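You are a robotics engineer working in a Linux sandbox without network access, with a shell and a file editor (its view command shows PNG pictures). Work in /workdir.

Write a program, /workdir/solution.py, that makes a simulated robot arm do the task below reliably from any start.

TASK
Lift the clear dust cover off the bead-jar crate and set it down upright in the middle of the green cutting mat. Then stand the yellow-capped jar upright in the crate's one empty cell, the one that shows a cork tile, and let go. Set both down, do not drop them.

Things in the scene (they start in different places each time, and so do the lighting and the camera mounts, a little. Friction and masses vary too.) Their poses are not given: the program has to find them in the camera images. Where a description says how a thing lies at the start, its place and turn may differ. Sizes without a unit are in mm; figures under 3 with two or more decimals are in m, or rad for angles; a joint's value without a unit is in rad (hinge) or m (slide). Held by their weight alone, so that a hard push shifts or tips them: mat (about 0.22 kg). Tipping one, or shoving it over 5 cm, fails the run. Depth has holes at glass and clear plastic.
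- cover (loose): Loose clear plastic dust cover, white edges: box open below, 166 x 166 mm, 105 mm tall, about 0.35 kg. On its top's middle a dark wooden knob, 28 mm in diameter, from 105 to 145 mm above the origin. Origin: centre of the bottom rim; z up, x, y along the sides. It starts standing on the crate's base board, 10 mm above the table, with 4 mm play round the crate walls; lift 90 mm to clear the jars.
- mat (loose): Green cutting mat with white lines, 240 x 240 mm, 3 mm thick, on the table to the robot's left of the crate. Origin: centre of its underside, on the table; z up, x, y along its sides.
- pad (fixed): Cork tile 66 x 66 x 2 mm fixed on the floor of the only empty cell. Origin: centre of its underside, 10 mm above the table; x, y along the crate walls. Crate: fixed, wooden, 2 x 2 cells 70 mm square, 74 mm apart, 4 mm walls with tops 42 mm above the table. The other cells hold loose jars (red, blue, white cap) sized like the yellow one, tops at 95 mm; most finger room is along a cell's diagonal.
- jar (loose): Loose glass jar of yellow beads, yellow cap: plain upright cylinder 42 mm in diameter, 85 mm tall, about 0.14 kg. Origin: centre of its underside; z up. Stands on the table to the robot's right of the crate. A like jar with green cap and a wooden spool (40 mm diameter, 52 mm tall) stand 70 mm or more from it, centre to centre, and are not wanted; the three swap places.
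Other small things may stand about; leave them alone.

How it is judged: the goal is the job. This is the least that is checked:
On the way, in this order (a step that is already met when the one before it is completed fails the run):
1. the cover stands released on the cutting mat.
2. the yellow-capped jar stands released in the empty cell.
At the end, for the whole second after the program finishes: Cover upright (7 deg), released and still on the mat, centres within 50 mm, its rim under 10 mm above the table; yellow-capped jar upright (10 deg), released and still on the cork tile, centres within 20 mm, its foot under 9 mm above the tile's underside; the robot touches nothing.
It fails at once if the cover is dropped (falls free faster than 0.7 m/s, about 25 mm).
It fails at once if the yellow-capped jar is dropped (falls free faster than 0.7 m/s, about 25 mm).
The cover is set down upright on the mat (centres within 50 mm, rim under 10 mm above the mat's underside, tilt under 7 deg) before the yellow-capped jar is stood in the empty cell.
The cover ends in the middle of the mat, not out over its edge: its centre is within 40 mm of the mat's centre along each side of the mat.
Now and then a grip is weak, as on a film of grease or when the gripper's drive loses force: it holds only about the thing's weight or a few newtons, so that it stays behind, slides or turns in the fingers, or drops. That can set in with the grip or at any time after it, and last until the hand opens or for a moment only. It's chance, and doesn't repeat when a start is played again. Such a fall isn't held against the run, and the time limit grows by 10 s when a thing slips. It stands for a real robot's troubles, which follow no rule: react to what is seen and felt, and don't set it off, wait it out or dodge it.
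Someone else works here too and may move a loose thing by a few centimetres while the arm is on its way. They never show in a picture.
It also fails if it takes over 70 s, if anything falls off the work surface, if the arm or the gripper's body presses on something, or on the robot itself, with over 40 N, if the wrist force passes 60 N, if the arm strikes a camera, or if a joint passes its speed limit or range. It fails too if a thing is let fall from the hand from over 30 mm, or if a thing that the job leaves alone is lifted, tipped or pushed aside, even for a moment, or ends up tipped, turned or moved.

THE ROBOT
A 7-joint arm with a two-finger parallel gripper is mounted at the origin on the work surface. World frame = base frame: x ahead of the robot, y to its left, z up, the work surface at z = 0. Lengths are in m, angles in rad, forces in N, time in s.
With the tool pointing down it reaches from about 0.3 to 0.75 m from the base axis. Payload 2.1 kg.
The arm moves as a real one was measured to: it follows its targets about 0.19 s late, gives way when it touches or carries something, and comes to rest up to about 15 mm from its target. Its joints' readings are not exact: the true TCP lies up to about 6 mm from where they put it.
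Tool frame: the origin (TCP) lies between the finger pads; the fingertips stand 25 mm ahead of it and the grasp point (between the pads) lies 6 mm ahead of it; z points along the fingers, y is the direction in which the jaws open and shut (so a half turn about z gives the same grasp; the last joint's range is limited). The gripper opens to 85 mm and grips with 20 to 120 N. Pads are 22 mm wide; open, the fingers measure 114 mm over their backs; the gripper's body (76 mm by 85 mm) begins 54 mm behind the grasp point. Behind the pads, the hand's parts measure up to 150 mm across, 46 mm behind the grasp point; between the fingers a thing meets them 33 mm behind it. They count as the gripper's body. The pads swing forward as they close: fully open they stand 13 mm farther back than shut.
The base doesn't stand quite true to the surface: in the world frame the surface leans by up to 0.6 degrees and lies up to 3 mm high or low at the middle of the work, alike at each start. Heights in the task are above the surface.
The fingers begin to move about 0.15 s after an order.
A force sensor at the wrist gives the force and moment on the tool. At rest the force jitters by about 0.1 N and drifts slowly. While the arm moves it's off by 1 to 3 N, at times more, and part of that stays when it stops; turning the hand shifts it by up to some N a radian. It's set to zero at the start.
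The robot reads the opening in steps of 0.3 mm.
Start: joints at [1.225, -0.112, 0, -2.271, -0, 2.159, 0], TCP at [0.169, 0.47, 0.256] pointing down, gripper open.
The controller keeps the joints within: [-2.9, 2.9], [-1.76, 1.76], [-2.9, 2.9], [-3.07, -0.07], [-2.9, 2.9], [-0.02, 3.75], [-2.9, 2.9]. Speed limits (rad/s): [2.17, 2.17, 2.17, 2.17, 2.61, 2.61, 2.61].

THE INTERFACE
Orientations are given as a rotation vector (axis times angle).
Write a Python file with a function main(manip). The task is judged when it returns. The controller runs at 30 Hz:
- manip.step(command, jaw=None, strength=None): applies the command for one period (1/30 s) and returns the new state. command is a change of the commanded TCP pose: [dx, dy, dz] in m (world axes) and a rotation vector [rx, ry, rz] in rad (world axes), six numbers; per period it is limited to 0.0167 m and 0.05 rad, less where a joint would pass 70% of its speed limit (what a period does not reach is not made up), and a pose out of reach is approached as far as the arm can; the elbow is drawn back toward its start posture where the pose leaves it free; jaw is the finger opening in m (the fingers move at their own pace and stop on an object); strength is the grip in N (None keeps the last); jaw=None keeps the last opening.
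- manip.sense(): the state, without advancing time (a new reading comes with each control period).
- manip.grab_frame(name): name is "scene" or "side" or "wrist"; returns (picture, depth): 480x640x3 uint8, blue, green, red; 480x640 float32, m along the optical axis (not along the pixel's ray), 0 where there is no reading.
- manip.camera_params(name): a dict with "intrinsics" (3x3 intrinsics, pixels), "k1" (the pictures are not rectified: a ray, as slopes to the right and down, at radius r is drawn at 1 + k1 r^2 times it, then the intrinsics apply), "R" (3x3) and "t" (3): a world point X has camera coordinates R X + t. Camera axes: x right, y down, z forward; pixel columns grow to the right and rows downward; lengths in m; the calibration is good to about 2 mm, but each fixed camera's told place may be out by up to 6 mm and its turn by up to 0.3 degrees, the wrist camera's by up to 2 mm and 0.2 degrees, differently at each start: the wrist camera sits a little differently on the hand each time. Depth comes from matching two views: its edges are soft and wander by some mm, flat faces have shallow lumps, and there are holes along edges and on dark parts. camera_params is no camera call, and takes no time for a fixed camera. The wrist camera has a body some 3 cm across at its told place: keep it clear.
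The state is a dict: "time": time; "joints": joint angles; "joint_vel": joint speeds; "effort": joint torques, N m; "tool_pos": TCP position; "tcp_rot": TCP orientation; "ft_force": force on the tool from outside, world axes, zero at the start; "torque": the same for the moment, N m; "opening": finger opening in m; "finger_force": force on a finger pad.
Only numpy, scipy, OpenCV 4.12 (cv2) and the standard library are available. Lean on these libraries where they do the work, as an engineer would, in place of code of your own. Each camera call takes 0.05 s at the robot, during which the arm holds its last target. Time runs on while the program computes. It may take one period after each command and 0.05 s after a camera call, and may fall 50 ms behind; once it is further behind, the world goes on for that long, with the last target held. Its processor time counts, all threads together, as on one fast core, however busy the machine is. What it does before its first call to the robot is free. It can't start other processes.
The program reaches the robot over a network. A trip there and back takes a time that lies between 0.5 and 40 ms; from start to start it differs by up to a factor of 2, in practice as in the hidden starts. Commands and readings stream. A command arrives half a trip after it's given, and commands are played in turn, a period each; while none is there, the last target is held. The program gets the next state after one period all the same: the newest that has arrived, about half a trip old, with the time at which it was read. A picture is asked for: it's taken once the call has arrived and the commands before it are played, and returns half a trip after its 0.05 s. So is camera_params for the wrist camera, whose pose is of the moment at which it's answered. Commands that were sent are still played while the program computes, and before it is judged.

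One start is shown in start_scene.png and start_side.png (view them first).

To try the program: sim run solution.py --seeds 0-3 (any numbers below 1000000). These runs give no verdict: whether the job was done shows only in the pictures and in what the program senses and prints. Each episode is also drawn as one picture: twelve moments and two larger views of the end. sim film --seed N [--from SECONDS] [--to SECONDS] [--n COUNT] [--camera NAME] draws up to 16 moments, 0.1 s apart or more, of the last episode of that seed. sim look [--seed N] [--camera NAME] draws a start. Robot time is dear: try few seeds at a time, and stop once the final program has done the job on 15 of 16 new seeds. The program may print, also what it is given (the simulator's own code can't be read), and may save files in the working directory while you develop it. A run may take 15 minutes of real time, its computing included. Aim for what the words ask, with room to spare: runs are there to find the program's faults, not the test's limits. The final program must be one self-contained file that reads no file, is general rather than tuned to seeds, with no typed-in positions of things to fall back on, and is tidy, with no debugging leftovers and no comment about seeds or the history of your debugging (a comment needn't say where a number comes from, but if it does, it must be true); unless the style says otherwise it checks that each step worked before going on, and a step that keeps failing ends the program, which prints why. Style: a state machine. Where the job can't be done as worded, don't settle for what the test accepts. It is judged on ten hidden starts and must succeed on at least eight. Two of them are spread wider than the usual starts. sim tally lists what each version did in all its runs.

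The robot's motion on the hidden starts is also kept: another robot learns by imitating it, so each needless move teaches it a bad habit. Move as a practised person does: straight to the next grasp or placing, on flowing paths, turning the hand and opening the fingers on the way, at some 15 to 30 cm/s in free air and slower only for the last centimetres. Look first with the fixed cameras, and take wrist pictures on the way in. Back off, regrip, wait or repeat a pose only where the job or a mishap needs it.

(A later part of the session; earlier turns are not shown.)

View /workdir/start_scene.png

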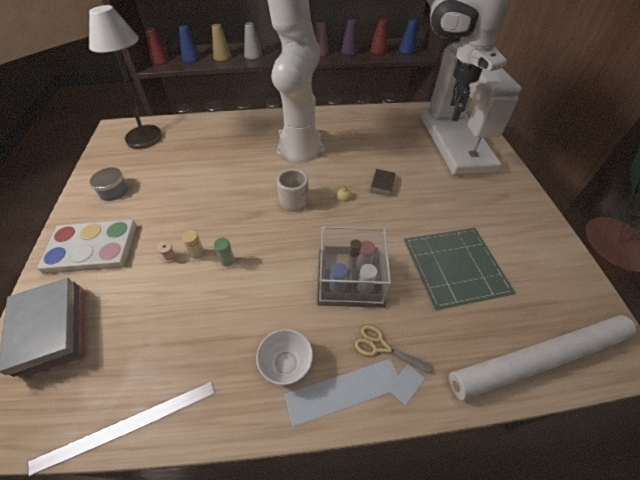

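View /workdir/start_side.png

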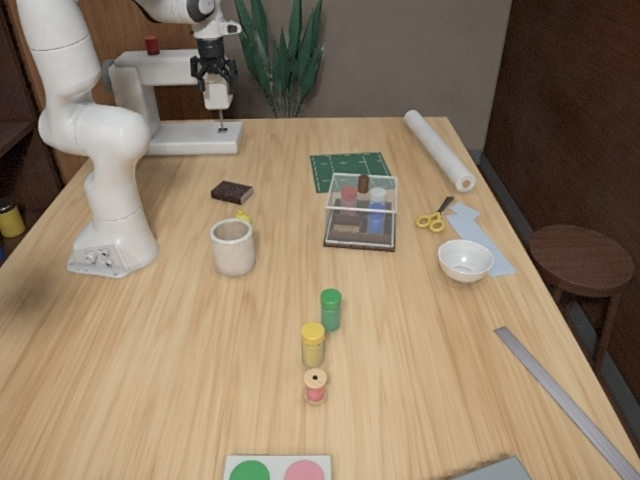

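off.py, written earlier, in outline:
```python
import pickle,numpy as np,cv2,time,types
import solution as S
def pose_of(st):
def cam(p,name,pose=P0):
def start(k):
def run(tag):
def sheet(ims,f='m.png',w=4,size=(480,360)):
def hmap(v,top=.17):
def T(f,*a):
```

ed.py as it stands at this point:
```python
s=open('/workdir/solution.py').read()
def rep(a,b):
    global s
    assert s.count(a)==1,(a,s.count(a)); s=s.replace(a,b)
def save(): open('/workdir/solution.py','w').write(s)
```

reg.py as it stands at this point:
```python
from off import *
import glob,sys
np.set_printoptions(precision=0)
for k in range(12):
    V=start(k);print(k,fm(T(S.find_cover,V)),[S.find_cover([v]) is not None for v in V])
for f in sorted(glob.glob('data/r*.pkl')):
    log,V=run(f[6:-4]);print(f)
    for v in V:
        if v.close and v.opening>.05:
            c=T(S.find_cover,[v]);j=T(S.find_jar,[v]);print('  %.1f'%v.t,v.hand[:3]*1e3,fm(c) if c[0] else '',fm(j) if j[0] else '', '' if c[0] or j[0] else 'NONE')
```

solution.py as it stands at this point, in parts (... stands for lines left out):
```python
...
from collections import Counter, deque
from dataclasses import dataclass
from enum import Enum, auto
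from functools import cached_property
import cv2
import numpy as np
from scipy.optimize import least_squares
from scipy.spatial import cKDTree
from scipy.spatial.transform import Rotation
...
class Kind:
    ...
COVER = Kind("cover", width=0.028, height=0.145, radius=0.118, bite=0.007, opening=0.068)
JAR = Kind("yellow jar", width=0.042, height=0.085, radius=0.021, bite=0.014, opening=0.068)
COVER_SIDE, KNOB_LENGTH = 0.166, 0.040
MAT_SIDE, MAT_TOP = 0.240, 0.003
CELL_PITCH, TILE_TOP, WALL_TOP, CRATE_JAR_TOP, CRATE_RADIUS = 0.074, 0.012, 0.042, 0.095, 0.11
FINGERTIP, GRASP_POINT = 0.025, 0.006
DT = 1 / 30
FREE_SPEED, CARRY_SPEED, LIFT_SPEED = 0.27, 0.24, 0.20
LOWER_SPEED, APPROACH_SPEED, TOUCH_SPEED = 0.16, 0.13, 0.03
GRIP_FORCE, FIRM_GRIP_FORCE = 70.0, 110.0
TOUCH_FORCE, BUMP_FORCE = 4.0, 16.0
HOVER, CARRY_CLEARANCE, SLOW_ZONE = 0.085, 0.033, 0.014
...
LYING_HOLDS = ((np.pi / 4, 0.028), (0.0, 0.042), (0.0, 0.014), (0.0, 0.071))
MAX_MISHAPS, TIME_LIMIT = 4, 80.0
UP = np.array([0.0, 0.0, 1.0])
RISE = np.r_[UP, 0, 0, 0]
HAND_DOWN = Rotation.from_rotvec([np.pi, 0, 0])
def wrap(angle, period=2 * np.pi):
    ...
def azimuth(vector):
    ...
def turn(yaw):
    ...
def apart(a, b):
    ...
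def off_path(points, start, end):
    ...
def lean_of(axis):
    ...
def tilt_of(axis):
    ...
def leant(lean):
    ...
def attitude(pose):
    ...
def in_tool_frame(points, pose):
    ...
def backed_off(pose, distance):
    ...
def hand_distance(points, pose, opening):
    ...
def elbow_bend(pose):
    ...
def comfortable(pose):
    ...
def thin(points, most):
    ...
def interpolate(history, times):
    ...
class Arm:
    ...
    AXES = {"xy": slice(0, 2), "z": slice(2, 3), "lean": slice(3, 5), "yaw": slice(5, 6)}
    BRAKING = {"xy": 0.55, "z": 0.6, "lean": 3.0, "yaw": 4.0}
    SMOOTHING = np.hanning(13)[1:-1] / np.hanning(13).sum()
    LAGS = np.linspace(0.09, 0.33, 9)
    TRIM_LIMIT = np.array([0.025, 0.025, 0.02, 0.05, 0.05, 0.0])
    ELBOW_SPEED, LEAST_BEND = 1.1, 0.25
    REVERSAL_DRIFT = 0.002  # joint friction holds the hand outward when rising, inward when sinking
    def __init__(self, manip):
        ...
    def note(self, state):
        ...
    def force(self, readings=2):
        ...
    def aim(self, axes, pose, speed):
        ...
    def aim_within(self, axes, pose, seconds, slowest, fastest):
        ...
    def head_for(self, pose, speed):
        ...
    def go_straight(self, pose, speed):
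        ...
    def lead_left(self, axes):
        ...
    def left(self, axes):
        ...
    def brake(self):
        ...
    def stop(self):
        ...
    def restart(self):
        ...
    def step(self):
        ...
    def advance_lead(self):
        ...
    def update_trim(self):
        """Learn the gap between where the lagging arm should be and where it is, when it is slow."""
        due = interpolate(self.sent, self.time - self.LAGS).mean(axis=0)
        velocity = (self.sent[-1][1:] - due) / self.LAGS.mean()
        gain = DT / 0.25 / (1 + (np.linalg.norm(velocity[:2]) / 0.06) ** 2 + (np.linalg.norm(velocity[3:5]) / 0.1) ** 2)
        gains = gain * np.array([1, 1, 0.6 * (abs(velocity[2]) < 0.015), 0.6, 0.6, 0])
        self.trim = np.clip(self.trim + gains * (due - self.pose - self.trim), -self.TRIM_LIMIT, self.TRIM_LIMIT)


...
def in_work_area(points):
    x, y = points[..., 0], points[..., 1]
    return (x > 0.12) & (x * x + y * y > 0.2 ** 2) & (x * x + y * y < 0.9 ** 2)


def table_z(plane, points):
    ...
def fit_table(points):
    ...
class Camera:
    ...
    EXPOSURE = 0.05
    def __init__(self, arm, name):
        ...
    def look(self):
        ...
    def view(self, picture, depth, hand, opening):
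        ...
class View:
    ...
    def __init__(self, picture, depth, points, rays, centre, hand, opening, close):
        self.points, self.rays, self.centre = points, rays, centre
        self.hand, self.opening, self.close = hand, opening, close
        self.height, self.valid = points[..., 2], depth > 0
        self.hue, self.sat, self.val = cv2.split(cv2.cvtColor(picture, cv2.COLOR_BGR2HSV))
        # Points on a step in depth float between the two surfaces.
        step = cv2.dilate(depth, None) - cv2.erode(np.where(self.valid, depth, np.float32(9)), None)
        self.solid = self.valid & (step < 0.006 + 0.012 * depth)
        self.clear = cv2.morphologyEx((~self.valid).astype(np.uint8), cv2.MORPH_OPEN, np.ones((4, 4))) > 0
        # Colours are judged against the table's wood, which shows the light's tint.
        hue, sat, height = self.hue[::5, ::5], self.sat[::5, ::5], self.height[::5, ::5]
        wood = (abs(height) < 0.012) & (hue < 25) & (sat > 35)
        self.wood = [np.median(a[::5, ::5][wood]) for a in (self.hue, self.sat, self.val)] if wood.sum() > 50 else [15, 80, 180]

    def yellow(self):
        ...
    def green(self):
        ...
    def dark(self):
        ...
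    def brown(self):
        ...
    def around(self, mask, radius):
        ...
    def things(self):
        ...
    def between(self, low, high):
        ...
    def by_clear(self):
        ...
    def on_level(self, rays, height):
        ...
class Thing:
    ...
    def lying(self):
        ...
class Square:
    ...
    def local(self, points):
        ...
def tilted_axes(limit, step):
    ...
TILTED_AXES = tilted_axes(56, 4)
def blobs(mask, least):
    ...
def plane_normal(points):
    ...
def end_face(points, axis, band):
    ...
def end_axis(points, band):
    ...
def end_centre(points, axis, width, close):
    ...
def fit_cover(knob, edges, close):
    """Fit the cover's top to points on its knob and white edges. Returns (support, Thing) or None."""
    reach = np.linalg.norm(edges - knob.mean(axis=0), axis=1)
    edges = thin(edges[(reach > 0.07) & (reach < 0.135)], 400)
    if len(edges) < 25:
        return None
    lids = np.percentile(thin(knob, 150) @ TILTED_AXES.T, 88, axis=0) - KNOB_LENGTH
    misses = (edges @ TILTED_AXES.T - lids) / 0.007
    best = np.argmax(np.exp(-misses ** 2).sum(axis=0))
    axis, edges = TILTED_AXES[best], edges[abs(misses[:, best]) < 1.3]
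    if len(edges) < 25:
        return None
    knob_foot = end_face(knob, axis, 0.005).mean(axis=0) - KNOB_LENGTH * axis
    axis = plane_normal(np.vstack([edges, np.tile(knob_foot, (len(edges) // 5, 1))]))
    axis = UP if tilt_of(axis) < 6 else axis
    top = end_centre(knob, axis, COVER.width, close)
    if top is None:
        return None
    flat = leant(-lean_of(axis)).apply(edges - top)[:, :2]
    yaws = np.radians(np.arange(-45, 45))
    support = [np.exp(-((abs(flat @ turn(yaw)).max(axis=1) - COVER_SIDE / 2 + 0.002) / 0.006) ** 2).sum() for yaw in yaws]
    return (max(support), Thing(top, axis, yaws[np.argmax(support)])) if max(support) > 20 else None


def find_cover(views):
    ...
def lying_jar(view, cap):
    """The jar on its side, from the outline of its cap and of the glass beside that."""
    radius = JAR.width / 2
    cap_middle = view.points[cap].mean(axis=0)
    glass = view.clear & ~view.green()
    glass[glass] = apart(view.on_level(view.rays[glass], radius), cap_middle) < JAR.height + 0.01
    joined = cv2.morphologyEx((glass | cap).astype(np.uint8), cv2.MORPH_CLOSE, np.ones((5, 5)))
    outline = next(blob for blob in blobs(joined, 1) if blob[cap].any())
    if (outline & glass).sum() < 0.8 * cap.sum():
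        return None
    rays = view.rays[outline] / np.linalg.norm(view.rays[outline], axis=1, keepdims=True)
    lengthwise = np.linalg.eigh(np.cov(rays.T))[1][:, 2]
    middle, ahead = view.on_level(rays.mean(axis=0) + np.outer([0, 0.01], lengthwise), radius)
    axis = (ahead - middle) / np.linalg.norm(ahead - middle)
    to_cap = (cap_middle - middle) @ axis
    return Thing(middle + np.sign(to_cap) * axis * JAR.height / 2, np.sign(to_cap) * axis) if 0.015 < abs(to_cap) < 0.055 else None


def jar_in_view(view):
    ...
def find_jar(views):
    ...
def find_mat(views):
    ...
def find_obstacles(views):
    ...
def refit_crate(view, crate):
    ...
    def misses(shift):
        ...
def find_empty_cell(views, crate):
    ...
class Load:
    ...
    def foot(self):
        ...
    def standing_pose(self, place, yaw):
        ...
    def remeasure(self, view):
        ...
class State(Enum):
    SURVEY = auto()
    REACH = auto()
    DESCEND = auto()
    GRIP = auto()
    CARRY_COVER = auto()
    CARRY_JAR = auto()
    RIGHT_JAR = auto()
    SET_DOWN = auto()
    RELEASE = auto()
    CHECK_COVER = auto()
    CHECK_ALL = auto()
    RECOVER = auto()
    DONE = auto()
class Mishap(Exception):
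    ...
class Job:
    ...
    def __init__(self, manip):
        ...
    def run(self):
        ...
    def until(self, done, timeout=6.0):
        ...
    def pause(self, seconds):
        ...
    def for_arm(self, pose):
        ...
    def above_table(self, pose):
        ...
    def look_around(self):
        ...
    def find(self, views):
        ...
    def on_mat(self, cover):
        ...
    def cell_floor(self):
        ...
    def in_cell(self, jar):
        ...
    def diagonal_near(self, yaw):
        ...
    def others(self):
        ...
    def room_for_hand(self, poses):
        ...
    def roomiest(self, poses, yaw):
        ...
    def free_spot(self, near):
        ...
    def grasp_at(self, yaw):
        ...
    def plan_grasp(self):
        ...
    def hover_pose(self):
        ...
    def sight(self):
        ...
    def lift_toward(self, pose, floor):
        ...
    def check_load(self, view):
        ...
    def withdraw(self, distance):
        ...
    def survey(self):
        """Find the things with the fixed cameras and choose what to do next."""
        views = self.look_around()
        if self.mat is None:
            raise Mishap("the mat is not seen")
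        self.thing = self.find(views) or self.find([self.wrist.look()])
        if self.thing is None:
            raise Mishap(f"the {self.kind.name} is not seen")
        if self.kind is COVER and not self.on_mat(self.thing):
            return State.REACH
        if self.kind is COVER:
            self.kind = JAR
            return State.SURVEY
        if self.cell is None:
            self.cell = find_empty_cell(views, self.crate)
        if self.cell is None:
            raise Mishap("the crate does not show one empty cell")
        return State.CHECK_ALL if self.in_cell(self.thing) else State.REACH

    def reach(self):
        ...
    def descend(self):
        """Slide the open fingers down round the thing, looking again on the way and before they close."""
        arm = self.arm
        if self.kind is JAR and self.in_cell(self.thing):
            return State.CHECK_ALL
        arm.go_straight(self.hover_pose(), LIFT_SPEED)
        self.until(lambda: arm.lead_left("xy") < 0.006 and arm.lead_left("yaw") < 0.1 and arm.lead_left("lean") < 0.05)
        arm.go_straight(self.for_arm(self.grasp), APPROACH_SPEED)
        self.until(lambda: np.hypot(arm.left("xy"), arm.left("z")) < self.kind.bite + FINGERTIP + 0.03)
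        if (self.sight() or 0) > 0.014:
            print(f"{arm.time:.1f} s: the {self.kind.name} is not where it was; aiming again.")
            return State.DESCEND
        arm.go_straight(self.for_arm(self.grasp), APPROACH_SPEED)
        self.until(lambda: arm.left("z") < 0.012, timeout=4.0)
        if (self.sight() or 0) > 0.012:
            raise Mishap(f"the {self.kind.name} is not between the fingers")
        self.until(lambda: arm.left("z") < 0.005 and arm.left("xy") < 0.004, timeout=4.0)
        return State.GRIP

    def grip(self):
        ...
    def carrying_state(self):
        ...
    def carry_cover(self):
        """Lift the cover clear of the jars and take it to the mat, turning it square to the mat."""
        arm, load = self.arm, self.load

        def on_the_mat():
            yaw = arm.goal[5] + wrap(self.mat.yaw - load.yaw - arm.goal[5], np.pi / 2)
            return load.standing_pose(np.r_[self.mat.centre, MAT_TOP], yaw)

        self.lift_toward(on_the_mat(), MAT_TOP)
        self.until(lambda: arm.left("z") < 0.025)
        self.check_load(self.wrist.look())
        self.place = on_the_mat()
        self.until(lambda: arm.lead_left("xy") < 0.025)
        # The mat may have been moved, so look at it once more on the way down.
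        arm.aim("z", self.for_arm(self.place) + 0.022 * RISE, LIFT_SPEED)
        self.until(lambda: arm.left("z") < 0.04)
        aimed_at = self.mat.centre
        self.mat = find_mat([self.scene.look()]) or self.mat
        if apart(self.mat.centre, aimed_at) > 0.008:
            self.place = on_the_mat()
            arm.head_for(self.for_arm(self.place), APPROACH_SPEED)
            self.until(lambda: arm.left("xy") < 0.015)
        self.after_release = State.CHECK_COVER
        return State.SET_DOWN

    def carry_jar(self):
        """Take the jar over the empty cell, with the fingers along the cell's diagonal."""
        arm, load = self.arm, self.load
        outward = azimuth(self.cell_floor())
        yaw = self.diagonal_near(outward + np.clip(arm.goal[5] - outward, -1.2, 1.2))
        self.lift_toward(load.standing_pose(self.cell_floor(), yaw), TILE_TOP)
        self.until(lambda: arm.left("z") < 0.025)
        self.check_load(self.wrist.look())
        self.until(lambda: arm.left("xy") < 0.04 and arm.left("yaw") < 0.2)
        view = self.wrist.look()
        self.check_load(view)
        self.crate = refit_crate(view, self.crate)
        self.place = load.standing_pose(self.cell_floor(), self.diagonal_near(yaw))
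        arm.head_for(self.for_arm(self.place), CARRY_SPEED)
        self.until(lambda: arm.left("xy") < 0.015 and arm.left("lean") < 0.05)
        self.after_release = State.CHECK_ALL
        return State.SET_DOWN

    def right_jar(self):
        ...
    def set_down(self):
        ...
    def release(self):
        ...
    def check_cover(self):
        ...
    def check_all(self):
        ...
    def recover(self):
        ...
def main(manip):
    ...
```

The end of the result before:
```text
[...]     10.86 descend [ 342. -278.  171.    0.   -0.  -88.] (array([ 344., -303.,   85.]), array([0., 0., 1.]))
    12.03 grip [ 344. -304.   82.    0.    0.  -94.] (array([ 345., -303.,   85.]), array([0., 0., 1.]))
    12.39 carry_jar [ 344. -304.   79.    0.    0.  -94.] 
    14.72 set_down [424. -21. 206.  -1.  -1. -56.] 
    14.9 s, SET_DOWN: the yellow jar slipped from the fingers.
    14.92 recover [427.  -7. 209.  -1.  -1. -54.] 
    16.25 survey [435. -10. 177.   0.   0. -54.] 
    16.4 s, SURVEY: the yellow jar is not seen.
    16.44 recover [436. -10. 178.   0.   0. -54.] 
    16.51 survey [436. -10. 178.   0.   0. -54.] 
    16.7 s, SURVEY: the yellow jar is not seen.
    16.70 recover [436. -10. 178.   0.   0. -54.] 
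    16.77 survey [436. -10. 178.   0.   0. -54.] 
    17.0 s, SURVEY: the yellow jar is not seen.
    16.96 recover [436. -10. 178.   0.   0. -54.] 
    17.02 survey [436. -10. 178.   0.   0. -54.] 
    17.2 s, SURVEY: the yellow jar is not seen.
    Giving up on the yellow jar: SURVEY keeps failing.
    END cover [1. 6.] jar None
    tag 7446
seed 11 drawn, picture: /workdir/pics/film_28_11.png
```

```bash
cd /workdir; python3 - <<'E'
from off import *
log,V=run(7446)
ims=[V[-1].im,V[-2].im[150:330,180:420],V[-3].im[130:310,180:420]]
ims+=[hmap(V[-1]),hmap(V[-2])[150:330,180:420],hmap(V[-3])[130:310,180:420]]
sheet(ims,w=3,size=(640,480))
E
```

View /workdir/m.png

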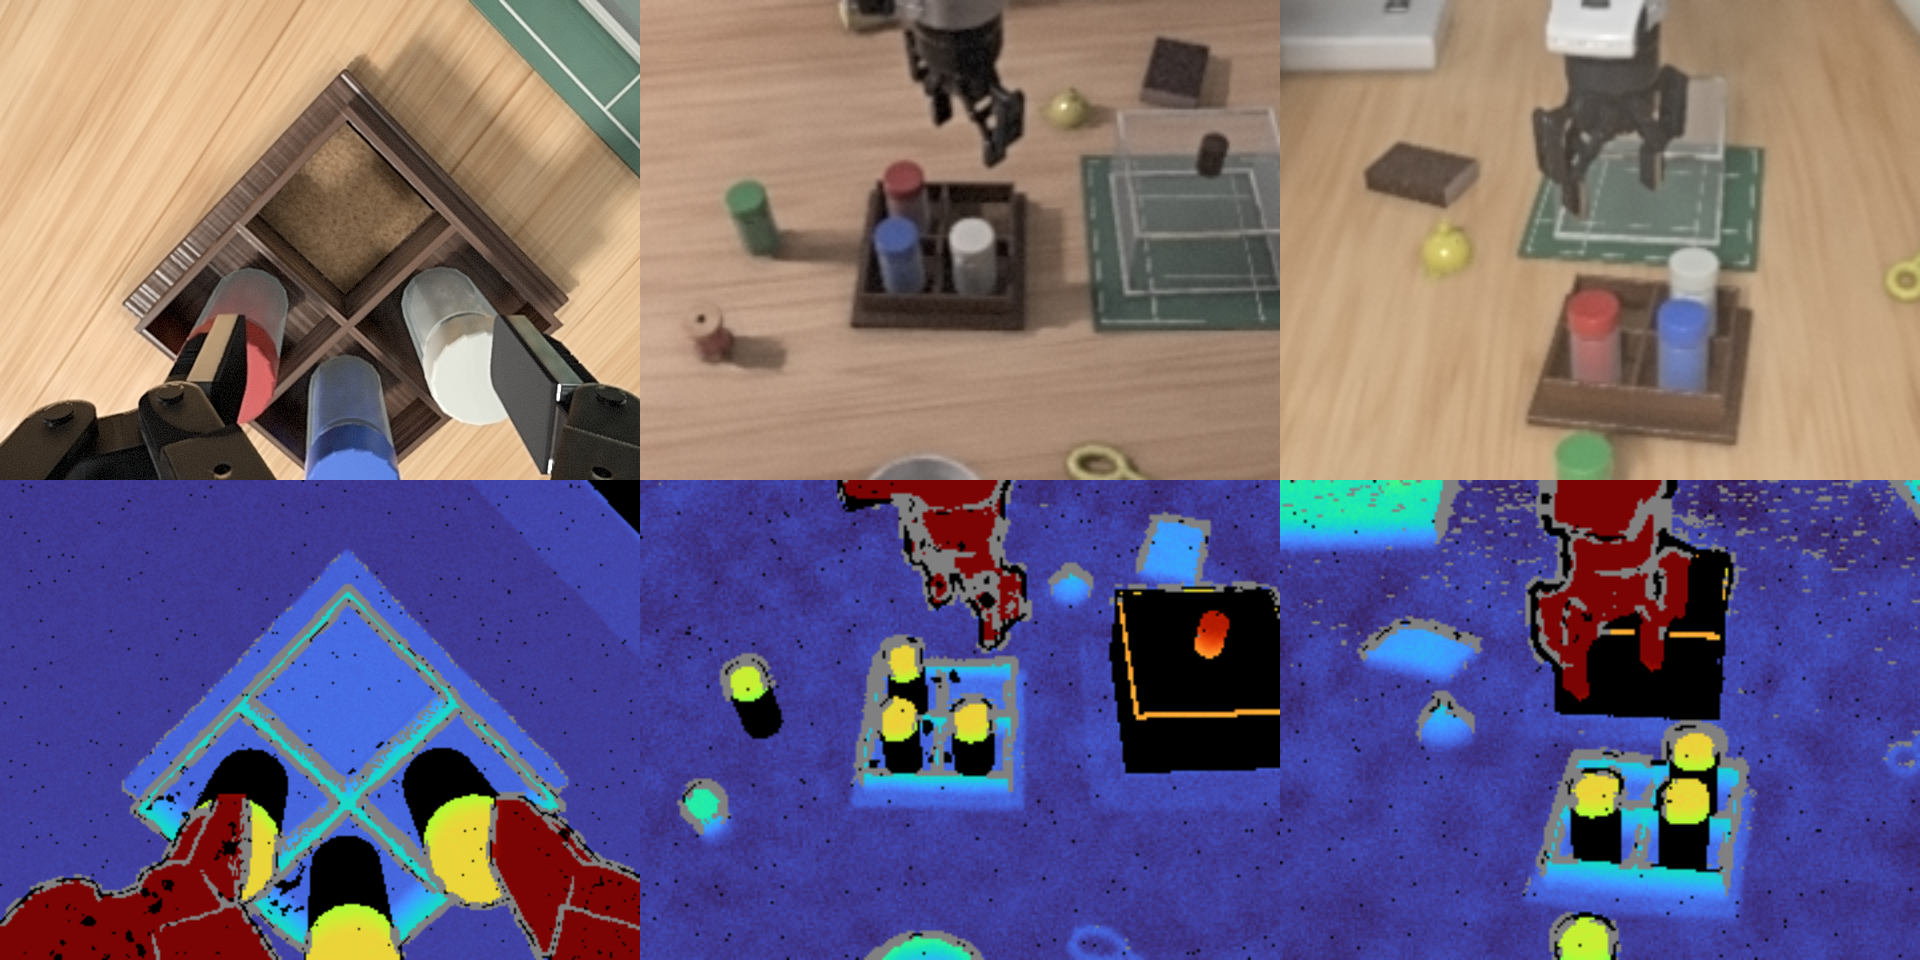

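```bash
cd /workdir; sim film --seed 11 --from 14.5 --to 18 --n 12 --camera side
```

View /workdir/pics/part_3_11.png

```text
picture: /workdir/pics/part_3_11.png
```

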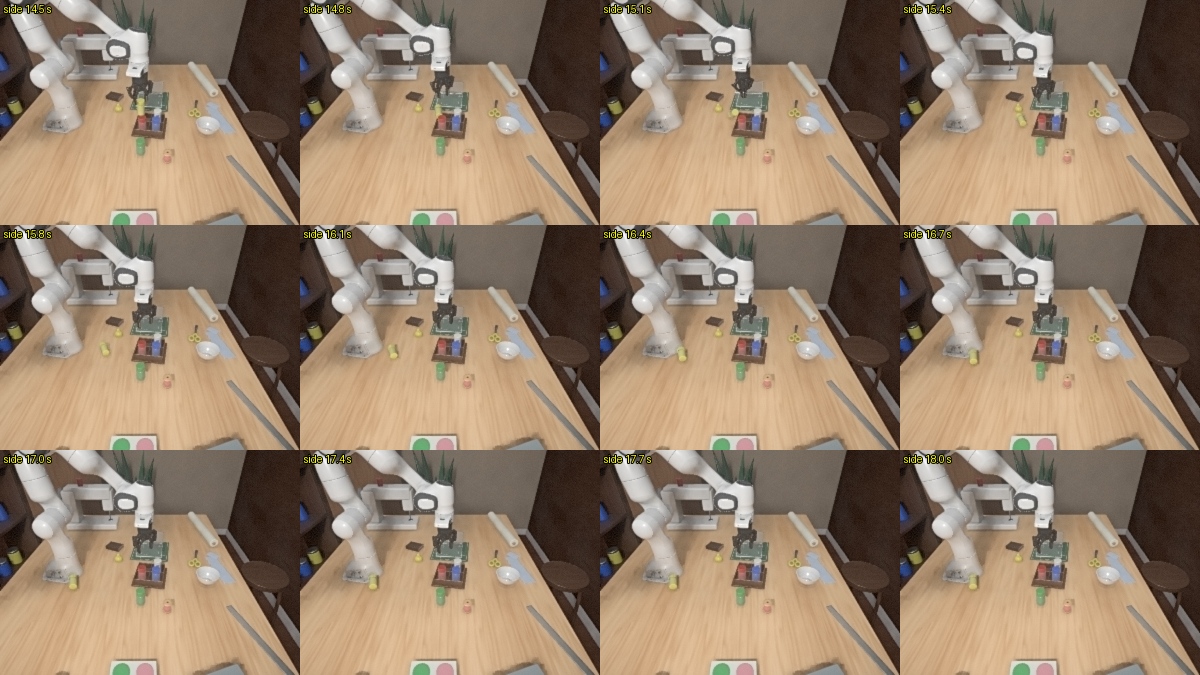

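```bash
cd /workdir; python3 - <<'E'
from ed import *
import ed
rep('''        self.lift_toward(on_the_mat(), MAT_TOP)
        self.until(lambda: arm.left("z") < 0.025)
        self.check_load(self.wrist.look())
        self.place = on_the_mat()
''','''        self.place = on_the_mat()
        self.lift_toward(self.place, MAT_TOP)
''')
rep('''        # The mat may have been moved, so look at it once more on the way down.''','''        # The cover may have slid and the mat may have been moved, so look at both on the way down.''')
rep('''        self.until(lambda: arm.left("z") < 0.04)
        aimed_at = self.mat.centre
        self.mat = find_mat([self.scene.look()]) or self.mat
        if apart(self.mat.centre, aimed_at) > 0.008:
            self.place = on_the_mat()
''','''        self.until(lambda: arm.lead_left("z") < 0.015)
        self.check_load(self.wrist.look())
        self.until(lambda: arm.left("z") < 0.04)
        self.mat = find_mat([self.scene.look()]) or self.mat
        self.place = on_the_mat()
        if apart(self.place, arm.goal) > 0.008:
''')
rep('''TILE_TOP)
        self.until(lambda: arm.left("z") < 0.025)
        self.check_load(self.wrist.look())
''','''TILE_TOP)
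''')
rep('''aiming again.")
''','''aiming again.")
            arm.stop()
''')
rep('''            raise Mishap(f"the {self.kind.name} is not seen")
''','''            self.pause(0.5)
            raise Mishap(f"the {self.kind.name} is not seen within reach")
''')
rep("(x > 0.12) & (x * x + y * y > 0.2 ** 2)","(x > 0.05) & (x * x + y * y > 0.22 ** 2)")
save()
E
python3 -m pyflakes solution.py 2>/dev/null; awk 'length>125' solution.py | wc -l; wc -l solution.py; sed -n '/^class State/,$p' solution.py
```

```text
3
1070 solution.py
class State(Enum):
    SURVEY = auto()
    REACH = auto()
    DESCEND = auto()
    GRIP = auto()
    CARRY_COVER = auto()
    CARRY_JAR = auto()
    RIGHT_JAR = auto()
    SET_DOWN = auto()
    RELEASE = auto()
    CHECK_COVER = auto()
    CHECK_ALL = auto()
    RECOVER = auto()
    DONE = auto()


class Mishap(Exception):
    """A step did not work."""


class Job:
    """Each state is the method of the same name. It returns the next state or raises a Mishap."""

    def __init__(self, manip):
        self.arm = Arm(manip)
        self.scene, self.side, self.wrist = (Camera(self.arm, name) for name in ("scene", "side", "wrist"))
        self.kind = COVER                                 # what is being worked on
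        self.thing = self.grasp = None                    # where it is, and the hand pose to take it
        self.load = self.place = self.after_release = None  # what is held, and the hand pose to leave it
        self.mat = self.crate = self.cell = self.obstacles = None
        self.cover_moved, self.lying_hold = False, LYING_HOLDS[0]
        self.rest_force = np.zeros(3)

    def run(self):
        state, mishaps = State.SURVEY, Counter()
        while state is not State.DONE:
            if self.arm.time > TIME_LIMIT and not self.load:
                print(f"Giving up on the {self.kind.name}: out of time.")
                return
            self.rest_force = self.arm.force(4)
            try:
                state = getattr(self, state.name.lower())()
            except Mishap as mishap:
                print(f"{self.arm.time:.1f} s, {state.name}: {mishap}.")
                mishaps[self.kind, state] += 1
                if mishaps[self.kind, state] >= MAX_MISHAPS:
                    print(f"Giving up on the {self.kind.name}: {state.name} keeps failing.")
                    return
                state = State.RECOVER
        print(f"Done at {self.arm.time:.1f} s.")

    # ---- helpers

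    def until(self, done, timeout=6.0):
        """Keep moving until done(), watching the grip and the wrist force."""
        arm = self.arm
        deadline = arm.time + timeout
        while not done():
            if arm.time > deadline:
                arm.restart()
                raise Mishap("the step did not finish")
            arm.step()
            if self.load and arm.opening < self.kind.width - 0.010:
                self.load = None
                arm.brake()
                raise Mishap(f"the {self.kind.name} slipped from the fingers")
            if not arm.touching and np.linalg.norm(arm.force() - self.rest_force) > BUMP_FORCE:
                arm.stop()
                raise Mishap("the hand met something")

    def pause(self, seconds):
        end = self.arm.time + seconds
        self.until(lambda: self.arm.time >= end)

    def for_arm(self, pose):
        """A pose above the table in the arm's own frame."""
        return pose + table_z(self.wrist.table, pose) * RISE

    def above_table(self, pose):
        return pose - table_z(self.wrist.table, pose) * RISE

    def look_around(self):
        views = [self.side.look(), self.scene.look()]
        if self.wrist.table is None:
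            self.wrist.table = (self.side.table + self.scene.table) / 2
        self.obstacles = find_obstacles(views)
        self.mat = find_mat(views) or self.mat
        return views

    def find(self, views):
        return find_cover(views) if self.kind is COVER else find_jar(views)

    def on_mat(self, cover):
        return (tilt_of(cover.axis) < 6 and abs(cover.top[2] - MAT_TOP - COVER.height) < 0.007
                and abs(self.mat.local(cover.top)).max() < 0.028)

    def cell_floor(self):
        return np.r_[self.crate.centre + turn(self.crate.yaw) @ self.cell, TILE_TOP]

    def in_cell(self, jar):
        return (tilt_of(jar.axis) < 8 and abs(jar.top[2] - TILE_TOP - JAR.height) < 0.007
                and apart(jar.top, self.cell_floor()) < 0.018)

    def diagonal_near(self, yaw):
        return yaw + wrap(self.crate.yaw + np.pi / 4 - yaw, np.pi / 2)

    def others(self):
        """The obstacle points that are not on the thing being worked on."""
        thing, kind = self.thing, self.kind
        return self.obstacles[off_path(self.obstacles, thing.top, thing.top - kind.height * thing.axis) > kind.radius + 0.012]

    def room_for_hand(self, poses):
        """For each of some poses at one spot, how far the open hand stays from other things."""
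        tops = self.others()
        tops = thin(tops[apart(tops, poses[0]) < 0.12 + 0.25 * np.linalg.norm(poses[0][3:5])], 400)
        points = np.vstack([tops * [1, 1, share] for share in (1, 0.7, 0.4)])  # glass under a cap gives no depth
        if len(points) < 9:
            return np.full(len(poses), np.inf)
        return np.array([np.sort(hand_distance(points, pose, self.kind.opening))[3] for pose in poses])

    def roomiest(self, poses, yaw):
        """The pose with room enough that is nearest to this yaw."""
        room = self.room_for_hand(poses) if poses else [-np.inf]
        if max(room) < -0.003:
            raise Mishap(f"there is no room for the hand round the {self.kind.name}")
        return poses[np.argmax(np.minimum(room, 0.022) - 0.005 * abs(np.array(poses)[:, 5] - yaw))]

    def free_spot(self, near):
        """An open place on the table, in easy reach and close to near."""
        bearings = azimuth(near) + np.linspace(-0.6, 0.6, 21)
        spots = np.array([[r * np.cos(b), r * np.sin(b), 0] for r in np.arange(0.42, 0.59, 0.02) for b in bearings])
        spots = spots[spots[:, 0] > 0.25]
        room = cKDTree(self.others()[:, :2]).query(spots[:, :2])[0]
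        return spots[np.argmax(np.minimum(room, 0.11) - 0.15 * apart(spots, near))]

    def grasp_at(self, yaw):
        """The hand pose that takes the thing with the hand at or near this yaw."""
        thing = self.thing
        if not thing.lying:
            return np.r_[thing.top - self.kind.bite * thing.axis, lean_of(thing.axis), yaw]
        lean, from_top = self.lying_hold
        back = np.cos(lean) * UP + np.sin(lean) * thing.axis
        pads = thing.top - from_top * thing.axis + 0.007 * UP
        return np.r_[pads + GRASP_POINT * back, lean_of(back), yaw + wrap(azimuth(thing.axis) - yaw, np.pi)]

    def plan_grasp(self):
        outward = azimuth(self.thing.top)
        yaw = outward + np.clip(self.arm.goal[5] - outward, -0.5, 0.5)
        if self.kind is COVER:
            return self.grasp_at(yaw if self.cover_moved else outward)
        if self.thing.lying:
            for least_room in (0.006, -0.003):
                for hold in LYING_HOLDS:
                    self.lying_hold = hold
                    pose = self.grasp_at(outward)
                    if (hold[0] == 0 or comfortable(pose)) and self.room_for_hand([pose])[0] > least_room:
                        return pose
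            raise Mishap("there is no room for the hand round the fallen jar")
        yaw = self.diagonal_near(yaw)
        yaws = yaw + np.radians(np.arange(-150, 151, 10))
        return self.roomiest([self.grasp_at(y) for y in yaws[abs(yaws - outward) < 1.75]], yaw)

    def hover_pose(self):
        upward = leant(self.grasp[3:5]).apply(UP)[2]
        return self.for_arm(backed_off(self.grasp, max(HOVER, (0.135 - self.grasp[2]) / upward)))

    def sight(self):
        """Correct the grasp from a wrist picture. Returns how far it changed, or None if the thing is not seen."""
        view = self.wrist.look()
        thing = self.find([view])
        if thing is None:
            return None
        before, was_lying = self.grasp, self.thing.lying
        if self.kind is JAR:
            self.obstacles = np.vstack([self.others(), find_obstacles([view])])
        self.thing = thing
        self.grasp = self.grasp_at(before[5])
        if self.kind is JAR and (thing.lying != was_lying or self.room_for_hand([self.grasp])[0] < 0.003):
            self.grasp = self.plan_grasp()
        change = self.grasp - before
        return apart(self.grasp, before) + 0.06 * np.linalg.norm(change[3:])

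    def lift_toward(self, pose, floor):
        """Lift the load clear of all that lies on the way, and set off to above the pose that sets it on floor."""
        arm = self.arm
        start, margin, points = self.above_table(arm.pose), self.kind.radius + 0.03, self.others()
        highest = np.sort(np.r_[np.zeros(5), points[off_path(points, start, pose) < margin, 2]])[-5]
        if off_path(self.crate.centre, start, pose) < CRATE_RADIUS + margin:
            highest = max(highest, CRATE_JAR_TOP)
        aloft = self.for_arm(pose) + (highest + CARRY_CLEARANCE - floor) * RISE
        aloft[2] = max(aloft[2], arm.pose[2] + 0.02)
        clear_of_ground = arm.pose[2] + 0.04
        arm.touching = False
        arm.aim("z", aloft, LIFT_SPEED)
        self.until(lambda: arm.lead[2] > clear_of_ground or arm.lead_left("z") < 0.012)
        arm.aim("lean", aloft, 0.6)
        self.until(lambda: arm.lead_left("z") < 0.012 and arm.lead_left("lean") < 0.1)
        arm.head_for(aloft, CARRY_SPEED)

    def check_load(self, view):
        """If the load has slid, hold it harder and that much higher."""
        slid = self.load.remeasure(view)
        if slid > 0.004:
            print(f"{self.arm.time:.1f} s: the {self.kind.name} has slid {slid * 1000:.0f} mm in the fingers.")
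            self.arm.strength = FIRM_GRIP_FORCE
            self.arm.goal[2] += slid

    def withdraw(self, distance):
        arm = self.arm
        arm.touching = False
        arm.go_straight(backed_off(arm.goal, distance), LIFT_SPEED)

    # ---- states

    def survey(self):
        """Find the things with the fixed cameras and choose what to do next."""
        views = self.look_around()
        if self.mat is None:
            raise Mishap("the mat is not seen")
        self.thing = self.find(views) or self.find([self.wrist.look()])
        if self.thing is None:
            self.pause(0.5)
            raise Mishap(f"the {self.kind.name} is not seen within reach")
        if self.kind is COVER and not self.on_mat(self.thing):
            return State.REACH
        if self.kind is COVER:
            self.kind = JAR
            return State.SURVEY
        if self.cell is None:
            self.cell = find_empty_cell(views, self.crate)
        if self.cell is None:
            raise Mishap("the crate does not show one empty cell")
        return State.CHECK_ALL if self.in_cell(self.thing) else State.REACH

    def reach(self):
        """Glide to above the thing, and sight it with the wrist camera on the way in."""
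        arm = self.arm
        arm.jaw = self.kind.opening
        self.grasp = self.plan_grasp()
        hover, start = self.hover_pose(), arm.pose
        arm.head_for(hover, FREE_SPEED)
        self.until(lambda: apart(arm.lead, start) > 0.08 or arm.lead_left("xy") < 0.08)
        arm.aim_within("z", hover, arm.lead_left("xy") / FREE_SPEED, 0.03, LIFT_SPEED)
        for distance in (0.04, 0.02, 0.008):
            self.until(lambda: arm.left("xy") < distance and arm.left("lean") < 0.2 and arm.left("yaw") < 0.4)
            if self.sight() is not None:
                return State.DESCEND
            self.pause(2 * DT)
        raise Mishap(f"the {self.kind.name} is not under the hand")

    def descend(self):
        """Slide the open fingers down round the thing, looking again on the way and before they close."""
        arm = self.arm
        if self.kind is JAR and self.in_cell(self.thing):
            return State.CHECK_ALL
        arm.go_straight(self.hover_pose(), LIFT_SPEED)
        self.until(lambda: arm.lead_left("xy") < 0.006 and arm.lead_left("yaw") < 0.1 and arm.lead_left("lean") < 0.05)
        arm.go_straight(self.for_arm(self.grasp), APPROACH_SPEED)
        self.until(lambda: np.hypot(arm.left("xy"), arm.left("z")) < self.kind.bite + FINGERTIP + 0.03)
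        if (self.sight() or 0) > 0.014:
            print(f"{arm.time:.1f} s: the {self.kind.name} is not where it was; aiming again.")
            arm.stop()
            return State.DESCEND
        arm.go_straight(self.for_arm(self.grasp), APPROACH_SPEED)
        self.until(lambda: arm.left("z") < 0.012, timeout=4.0)
        if (self.sight() or 0) > 0.012:
            raise Mishap(f"the {self.kind.name} is not between the fingers")
        self.until(lambda: arm.left("z") < 0.005 and arm.left("xy") < 0.004, timeout=4.0)
        return State.GRIP

    def grip(self):
        """Close on the thing; the opening and the pad force must show that it is held."""
        arm, thing, kind = self.arm, self.thing, self.kind
        arm.touching, arm.jaw, arm.strength = True, 0.0, GRIP_FORCE
        give_up = arm.time + 1.0
        arm.step()
        if kind is COVER:
            self.mat = find_mat([self.scene.look()]) or self.mat
        self.until(lambda: arm.grip > 0.6 * GRIP_FORCE or arm.time > give_up)
        if abs(arm.opening - kind.width) > 0.007:
            raise Mishap(f"the fingers closed to {arm.opening * 1000:.0f} mm, not on the {kind.name}")
        if arm.grip < 0.25 * GRIP_FORCE:
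            raise Mishap("the grip is weak")
        hand = self.above_table(arm.pose)
        axis = attitude(hand).inv().apply(thing.axis) * [1, 0, 1] if thing.lying else -UP
        self.load = Load(kind, in_tool_frame(thing.top, hand) * [1, 0, 1], axis / np.linalg.norm(axis), thing.yaw - hand[5])
        if kind is COVER and not self.cover_moved:
            self.crate, self.cover_moved = Square(thing.top[:2], thing.yaw), True
        return self.carrying_state()

    def carrying_state(self):
        if self.kind is COVER:
            return State.CARRY_COVER
        return State.RIGHT_JAR if self.thing.lying else State.CARRY_JAR

    def carry_cover(self):
        """Lift the cover clear of the jars and take it to the mat, turning it square to the mat."""
        arm, load = self.arm, self.load

        def on_the_mat():
            yaw = arm.goal[5] + wrap(self.mat.yaw - load.yaw - arm.goal[5], np.pi / 2)
            return load.standing_pose(np.r_[self.mat.centre, MAT_TOP], yaw)

        self.place = on_the_mat()
        self.lift_toward(self.place, MAT_TOP)
        self.until(lambda: arm.lead_left("xy") < 0.025)
        # The cover may have slid and the mat may have been moved, so look at both on the way down.
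        arm.aim("z", self.for_arm(self.place) + 0.022 * RISE, LIFT_SPEED)
        self.until(lambda: arm.lead_left("z") < 0.015)
        self.check_load(self.wrist.look())
        self.until(lambda: arm.left("z") < 0.04)
        self.mat = find_mat([self.scene.look()]) or self.mat
        self.place = on_the_mat()
        if apart(self.place, arm.goal) > 0.008:
            arm.head_for(self.for_arm(self.place), APPROACH_SPEED)
            self.until(lambda: arm.left("xy") < 0.015)
        self.after_release = State.CHECK_COVER
        return State.SET_DOWN

    def carry_jar(self):
        """Take the jar over the empty cell, with the fingers along the cell's diagonal."""
        arm, load = self.arm, self.load
        outward = azimuth(self.cell_floor())
        yaw = self.diagonal_near(outward + np.clip(arm.goal[5] - outward, -1.2, 1.2))
        self.lift_toward(load.standing_pose(self.cell_floor(), yaw), TILE_TOP)
        self.until(lambda: arm.left("xy") < 0.04 and arm.left("yaw") < 0.2)
        view = self.wrist.look()
        self.check_load(view)
        self.crate = refit_crate(view, self.crate)
        self.place = load.standing_pose(self.cell_floor(), self.diagonal_near(yaw))
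        arm.head_for(self.for_arm(self.place), CARRY_SPEED)
        self.until(lambda: arm.left("xy") < 0.015 and arm.left("lean") < 0.05)
        self.after_release = State.CHECK_ALL
        return State.SET_DOWN

    def right_jar(self):
        """Stand a fallen jar up on an open spot; or, if the hand could not lean for that, lay it there crosswise."""
        arm, spot = self.arm, self.free_spot(self.thing.top)
        outward = azimuth(spot)
        if self.lying_hold[0] > 0:
            poses = [self.load.standing_pose(spot, outward + side) for side in np.linspace(-1.9, 1.9, 21)]
            poses = list(filter(comfortable, poses))
        else:
            poses = [np.r_[spot[:2], self.grasp[2:5], outward + side] for side in (-np.pi / 2, np.pi / 2)]
        self.place = self.roomiest(poses, arm.goal[5])
        self.lift_toward(self.place, 0.0)
        self.until(lambda: arm.left("xy") < 0.015 and arm.left("lean") < 0.1 and arm.left("yaw") < 0.15)
        self.after_release = State.RECOVER
        return State.SET_DOWN

    def set_down(self):
        """Lower the load, slowly for the last centimetre, until the wrist feels it bear on something."""
        arm = self.arm
        place = self.for_arm(self.place)
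        arm.aim("z", place + SLOW_ZONE * RISE, LOWER_SPEED)
        self.until(lambda: arm.lead_left("z") < 0.002)
        arm.aim("z", place - 0.014 * RISE, TOUCH_SPEED)
        self.until(lambda: arm.pose[2] < place[2] + SLOW_ZONE + 0.004)
        hanging = arm.force(6)[2]
        arm.touching = True
        # In a weak grip the load stays put while the fingers slide down it, and little is felt.
        self.until(lambda: arm.force()[2] > hanging + TOUCH_FORCE or arm.pose[2] < place[2] - 0.008, timeout=2.5)
        arm.stop()
        return State.RELEASE

    def release(self):
        """Let go, and start to draw the hand back."""
        arm = self.arm
        self.load, arm.jaw = None, self.kind.opening
        arm.step()
        if self.kind is COVER:
            views = self.look_around()
            self.thing = find_jar(views)
            if self.cell is None:
                self.cell = find_empty_cell(views, self.crate)
        self.until(lambda: arm.opening > self.kind.width + 0.012, timeout=1.5)
        self.withdraw(HOVER)
        return self.after_release

    def check_cover(self):
        """On the way up, see that the cover stands in the middle of the mat."""
        arm = self.arm
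        self.until(lambda: arm.left("z") < HOVER - 0.008)
        cover = find_cover([self.wrist.look()])
        if cover is None or not self.on_mat(cover):
            raise Mishap("the cover is not seen standing in the middle of the mat")
        self.kind = JAR
        if self.thing is None or self.cell is None:
            raise Mishap("the jar or the empty cell is not seen")
        return State.CHECK_ALL if self.in_cell(self.thing) else State.REACH

    def check_all(self):
        """With the hand clear, see that both things are where they belong."""
        arm = self.arm
        self.until(lambda: arm.left("z") < 0.01)
        view = self.wrist.look()
        views = self.look_around()
        self.crate = refit_crate(view, self.crate)
        jar = find_jar([view]) or find_jar(views)
        if jar is None or not self.in_cell(jar):
            raise Mishap("the yellow jar is not seen standing in its cell")
        cover = find_cover(views)
        if cover is not None and abs(self.mat.local(cover.top)).max() > 0.035:
            self.kind = COVER
            raise Mishap("the cover is no longer in the middle of the mat")
        return State.DONE

    def recover(self):
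        """Carry a load afresh; or open the hand, draw it clear and let a fallen thing come to rest."""
        arm = self.arm
        if self.load:
            return self.carrying_state()
        if self.thing is None and not self.cover_moved:
            return State.SURVEY
        arm.jaw = self.kind.opening
        self.until(lambda: arm.opening > self.kind.opening - 0.015, timeout=2.0)
        shortfall = TILE_TOP + self.kind.height + HOVER - self.kind.bite - self.above_table(arm.goal)[2]
        self.withdraw(max(0.0, shortfall) / leant(arm.goal[3:5]).apply(UP)[2])
        self.until(lambda: arm.left("z") < 0.015)
        if self.kind is JAR:
            before = None
            for _ in range(10):
                jar = find_jar([self.side.look()])
                if jar is None or not jar.lying or (before and apart(jar.top, before.top) < 0.004):
                    break
                before = jar
                self.pause(0.3)
        return State.SURVEY


def main(manip):
    Job(manip).run()
```

```bash
cd /workdir; python3 - <<'E'
from ed import *
import ed
rep('''        if (self.sight() or 0) > 0.014:
            print(f"{arm.time:.1f} s: the {self.kind.name} is not where it was; aiming again.")
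            arm.stop()
            return State.DESCEND
''','''        change = self.sight()
        if change is None:
            arm.stop()
            raise Mishap(f"the {self.kind.name} is no longer seen under the hand")
        if change > 0.014:
            print(f"{arm.time:.1f} s: the {self.kind.name} is not where it was; aiming again.")
            arm.stop()
            return State.DESCEND
''')
rep("self.rest_force = self.arm.force(4)","self.force_limit = np.linalg.norm(self.arm.force(4)) + BUMP_FORCE")
rep("np.linalg.norm(arm.force() - self.rest_force) > BUMP_FORCE","np.linalg.norm(arm.force()) > self.force_limit")
rep("4.0, 16.0","4.0, 14.0")
i=ed.s.index("        self.kind = COVER        ");j=ed.s.index("    def run(self)")
ed.s=ed.s[:i]+'''        self.mat = self.crate = self.cell = self.obstacles = None
        self.kind = COVER          # what is being worked on
        self.thing = None          # where it was last seen
        self.grasp = None          # the hand pose that takes it
        self.load = None           # how it sits in the hand, while it is held
        self.place = None          # the hand pose that sets it down
        self.after_release = None  # the state that follows letting go
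        self.lying_hold = LYING_HOLDS[0]
        self.cover_moved = False
        self.force_limit = BUMP_FORCE

'''+ed.s[j:]
rep('''        cover = find_cover(views)
        if cover is not None and abs(self.mat.local(cover.top)).max() > 0.035:
            self.kind = COVER
            raise Mishap("the cover is no longer in the middle of the mat")
''','''        print(f"The jar stands {apart(jar.top, self.cell_floor()) * 1000:.0f} mm from the middle of its cell.")
        cover = find_cover(views)
        if cover is None:
            print("The cover is hidden from the cameras now; it was last seen standing on the mat.")
        elif abs(self.mat.local(cover.top)).max() > 0.035:
            self.kind = COVER
            raise Mishap("the cover is no longer in the middle of the mat")
        else:
            print(f"The cover stands {apart(cover.top, self.mat.centre) * 1000:.0f} mm from the middle of the mat.")
''')
rep('''        return self.obstacles[off_path(self.obstacles, thing.top, thing.top - kind.height * thing.axis) > kind.radius + 0.012]
''','''        foot = thing.top - kind.height * thing.axis
        return self.obstacles[off_path(self.obstacles, thing.top, foot) > kind.radius + 0.012]
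''')
rep('''        self.load = Load(kind, in_tool_frame(thing.top, hand) * [1, 0, 1], axis / np.linalg.norm(axis), thing.yaw - hand[5])
''','''        top = in_tool_frame(thing.top, hand) * [1, 0, 1]  # the pads centre it between them
        self.load = Load(kind, top, axis / np.linalg.norm(axis), thing.yaw - hand[5])
''')
rep('''        hue, sat, height = self.hue[::5, ::5], self.sat[::5, ::5], self.height[::5, ::5]
        wood = (abs(height) < 0.012) & (hue < 25) & (sat > 35)
        self.wood = [np.median(a[::5, ::5][wood]) for a in (self.hue, self.sat, self.val)] if wood.sum() > 50 else [15, 80, 180]
''','''        colours = hsv[::5, ::5][abs(self.height[::5, ::5]) < 0.012]
        wood = colours[(colours[:, 0] < 25) & (colours[:, 1] > 35)]
        self.wood_hue, self.wood_sat, self.wood_val = np.median(wood, axis=0) if len(wood) > 50 else (15, 80, 180)
''')
rep('''        self.hue, self.sat, self.val = cv2.split(cv2.cvtColor(picture, cv2.COLOR_BGR2HSV))
''','''        hsv = cv2.cvtColor(picture, cv2.COLOR_BGR2HSV)
        self.hue, self.sat, self.val = cv2.split(hsv)
''')
for k,n in enumerate(['hue','sat','val']): ed.s=ed.s.replace(f'self.wood[{k}]',f'self.wood_{n}')
rep('''    return Thing(middle + np.sign(to_cap) * axis * JAR.height / 2, np.sign(to_cap) * axis) if 0.015 < abs(to_cap) < 0.055 else None
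''','''    axis *= np.sign(to_cap)
    return Thing(middle + axis * JAR.height / 2, axis) if 0.015 < abs(to_cap) < 0.055 else None
''')
rep('''        gain = DT / 0.25 / (1 + (np.linalg.norm(velocity[:2]) / 0.06) ** 2 + (np.linalg.norm(velocity[3:5]) / 0.1) ** 2)
''','''        haste = (np.linalg.norm(velocity[:2]) / 0.06) ** 2 + (np.linalg.norm(velocity[3:5]) / 0.1) ** 2
        gain = DT / 0.25 / (1 + haste)
''')
rep('''    support = [np.exp(-((abs(flat @ turn(yaw)).max(axis=1) - COVER_SIDE / 2 + 0.002) / 0.006) ** 2).sum() for yaw in yaws]
''','''    off_edge = np.array([abs(flat @ turn(yaw)).max(axis=1) for yaw in yaws]) - (COVER_SIDE / 2 - 0.002)
    support = np.exp(-(off_edge / 0.006) ** 2).sum(axis=1)
''')
rep('''        self.hand, self.opening, self.close = hand, opening, close
''','''        self.hand, self.opening = hand, opening
        self.close = close  # seen from close by, with the wrist camera
''')
save()
E
awk 'length>120{print FILENAME": "FNR}' solution.py; python3 reg.py > reg2.txt; grep -c ax reg2.txt; grep -c NONE reg2.txt; sim run solution.py --seeds 100-107 | grep -v drawn
```

```text
119
9
seed 100: ran (19.8 s, 0.06 s of it while the program computed)
  peaks (forces smoothed over 0.04 s; joint_speed as a share of its limit): {'wrist_N': 6.72, 'joint_speed': 0.29}
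  printed:
    The jar stands 2 mm from the middle of its cell.
    The cover is hidden from the cameras now; it was last seen standing on the mat.
    Done at 18.4 s.
seed 101: ran (19.57 s, 0.32 s of it while the program computed)
  peaks (forces smoothed over 0.04 s; joint_speed as a share of its limit): {'wrist_N': 7.05, 'joint_speed': 0.35}
  printed:
    The jar stands 1 mm from the middle of its cell.
    16.9 s, CHECK_ALL: the cover is no longer in the middle of the mat.
    The jar stands 1 mm from the middle of its cell.
    The cover stands 4 mm from the middle of the mat.
    Done at 18.2 s.
seed 102: ran (20.58 s, 0.17 s of it while the program computed)
  peaks (forces smoothed over 0.04 s; joint_speed as a share of its limit): {'wrist_N': 7.09, 'joint_speed': 0.31}; upsets: ['mat was moved 26 mm at 6.1 s']
  printed:
    The jar stands 3 mm from the middle of its cell.
    The cover stands 6 mm from the middle of the mat.
    Done at 19.2 s.
seed 103: ran (20.05 s, 0.13 s of it while the program computed)
  peaks (forces smoothed over 0.04 s; joint_speed as a share of its limit): {'wrist_N': 8.53, 'joint_speed': 0.28}; upsets: ['mat was moved 18 mm at 6.0 s']
  printed:
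    The jar stands 3 mm from the middle of its cell.
    The cover stands 10 mm from the middle of the mat.
    Done at 18.7 s.
seed 104: ran (21.92 s, 0.15 s of it while the program computed)
  peaks (forces smoothed over 0.04 s; joint_speed as a share of its limit): {'wrist_N': 8.31, 'joint_speed': 0.39}
  printed:
    12.8 s, CARRY_JAR: the yellow jar slipped from the fingers.
    The jar stands 1 mm from the middle of its cell.
    The cover stands 1 mm from the middle of the mat.
    Done at 20.6 s.
seed 105: ran (21.37 s, 0.17 s of it while the program computed)
  peaks (forces smoothed over 0.04 s; joint_speed as a share of its limit): {'wrist_N': 5.85, 'joint_speed': 0.28}; upsets: ['mat was moved 29 mm at 7.3 s']
  printed:
    The jar stands 4 mm from the middle of its cell.
    The cover stands 9 mm from the middle of the mat.
    Done at 20.0 s.
seed 106: ran (20.76 s, 0.18 s of it while the program computed)
  peaks (forces smoothed over 0.04 s; joint_speed as a share of its limit): {'wrist_N': 7.2, 'joint_speed': 0.28}
  printed:
    The jar stands 4 mm from the middle of its cell.
    The cover stands 3 mm from the middle of the mat.
    Done at 19.4 s.
seed 107: ran (21.24 s, 0.11 s of it while the program computed)
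  peaks (forces smoothed over 0.04 s; joint_speed as a share of its limit): {'wrist_N': 6.32, 'joint_speed': 0.38}
  printed:
    The jar stands 5 mm from the middle of its cell.
    The cover stands 7 mm from the middle of the mat.
    Done at 19.9 s.
8 run
```

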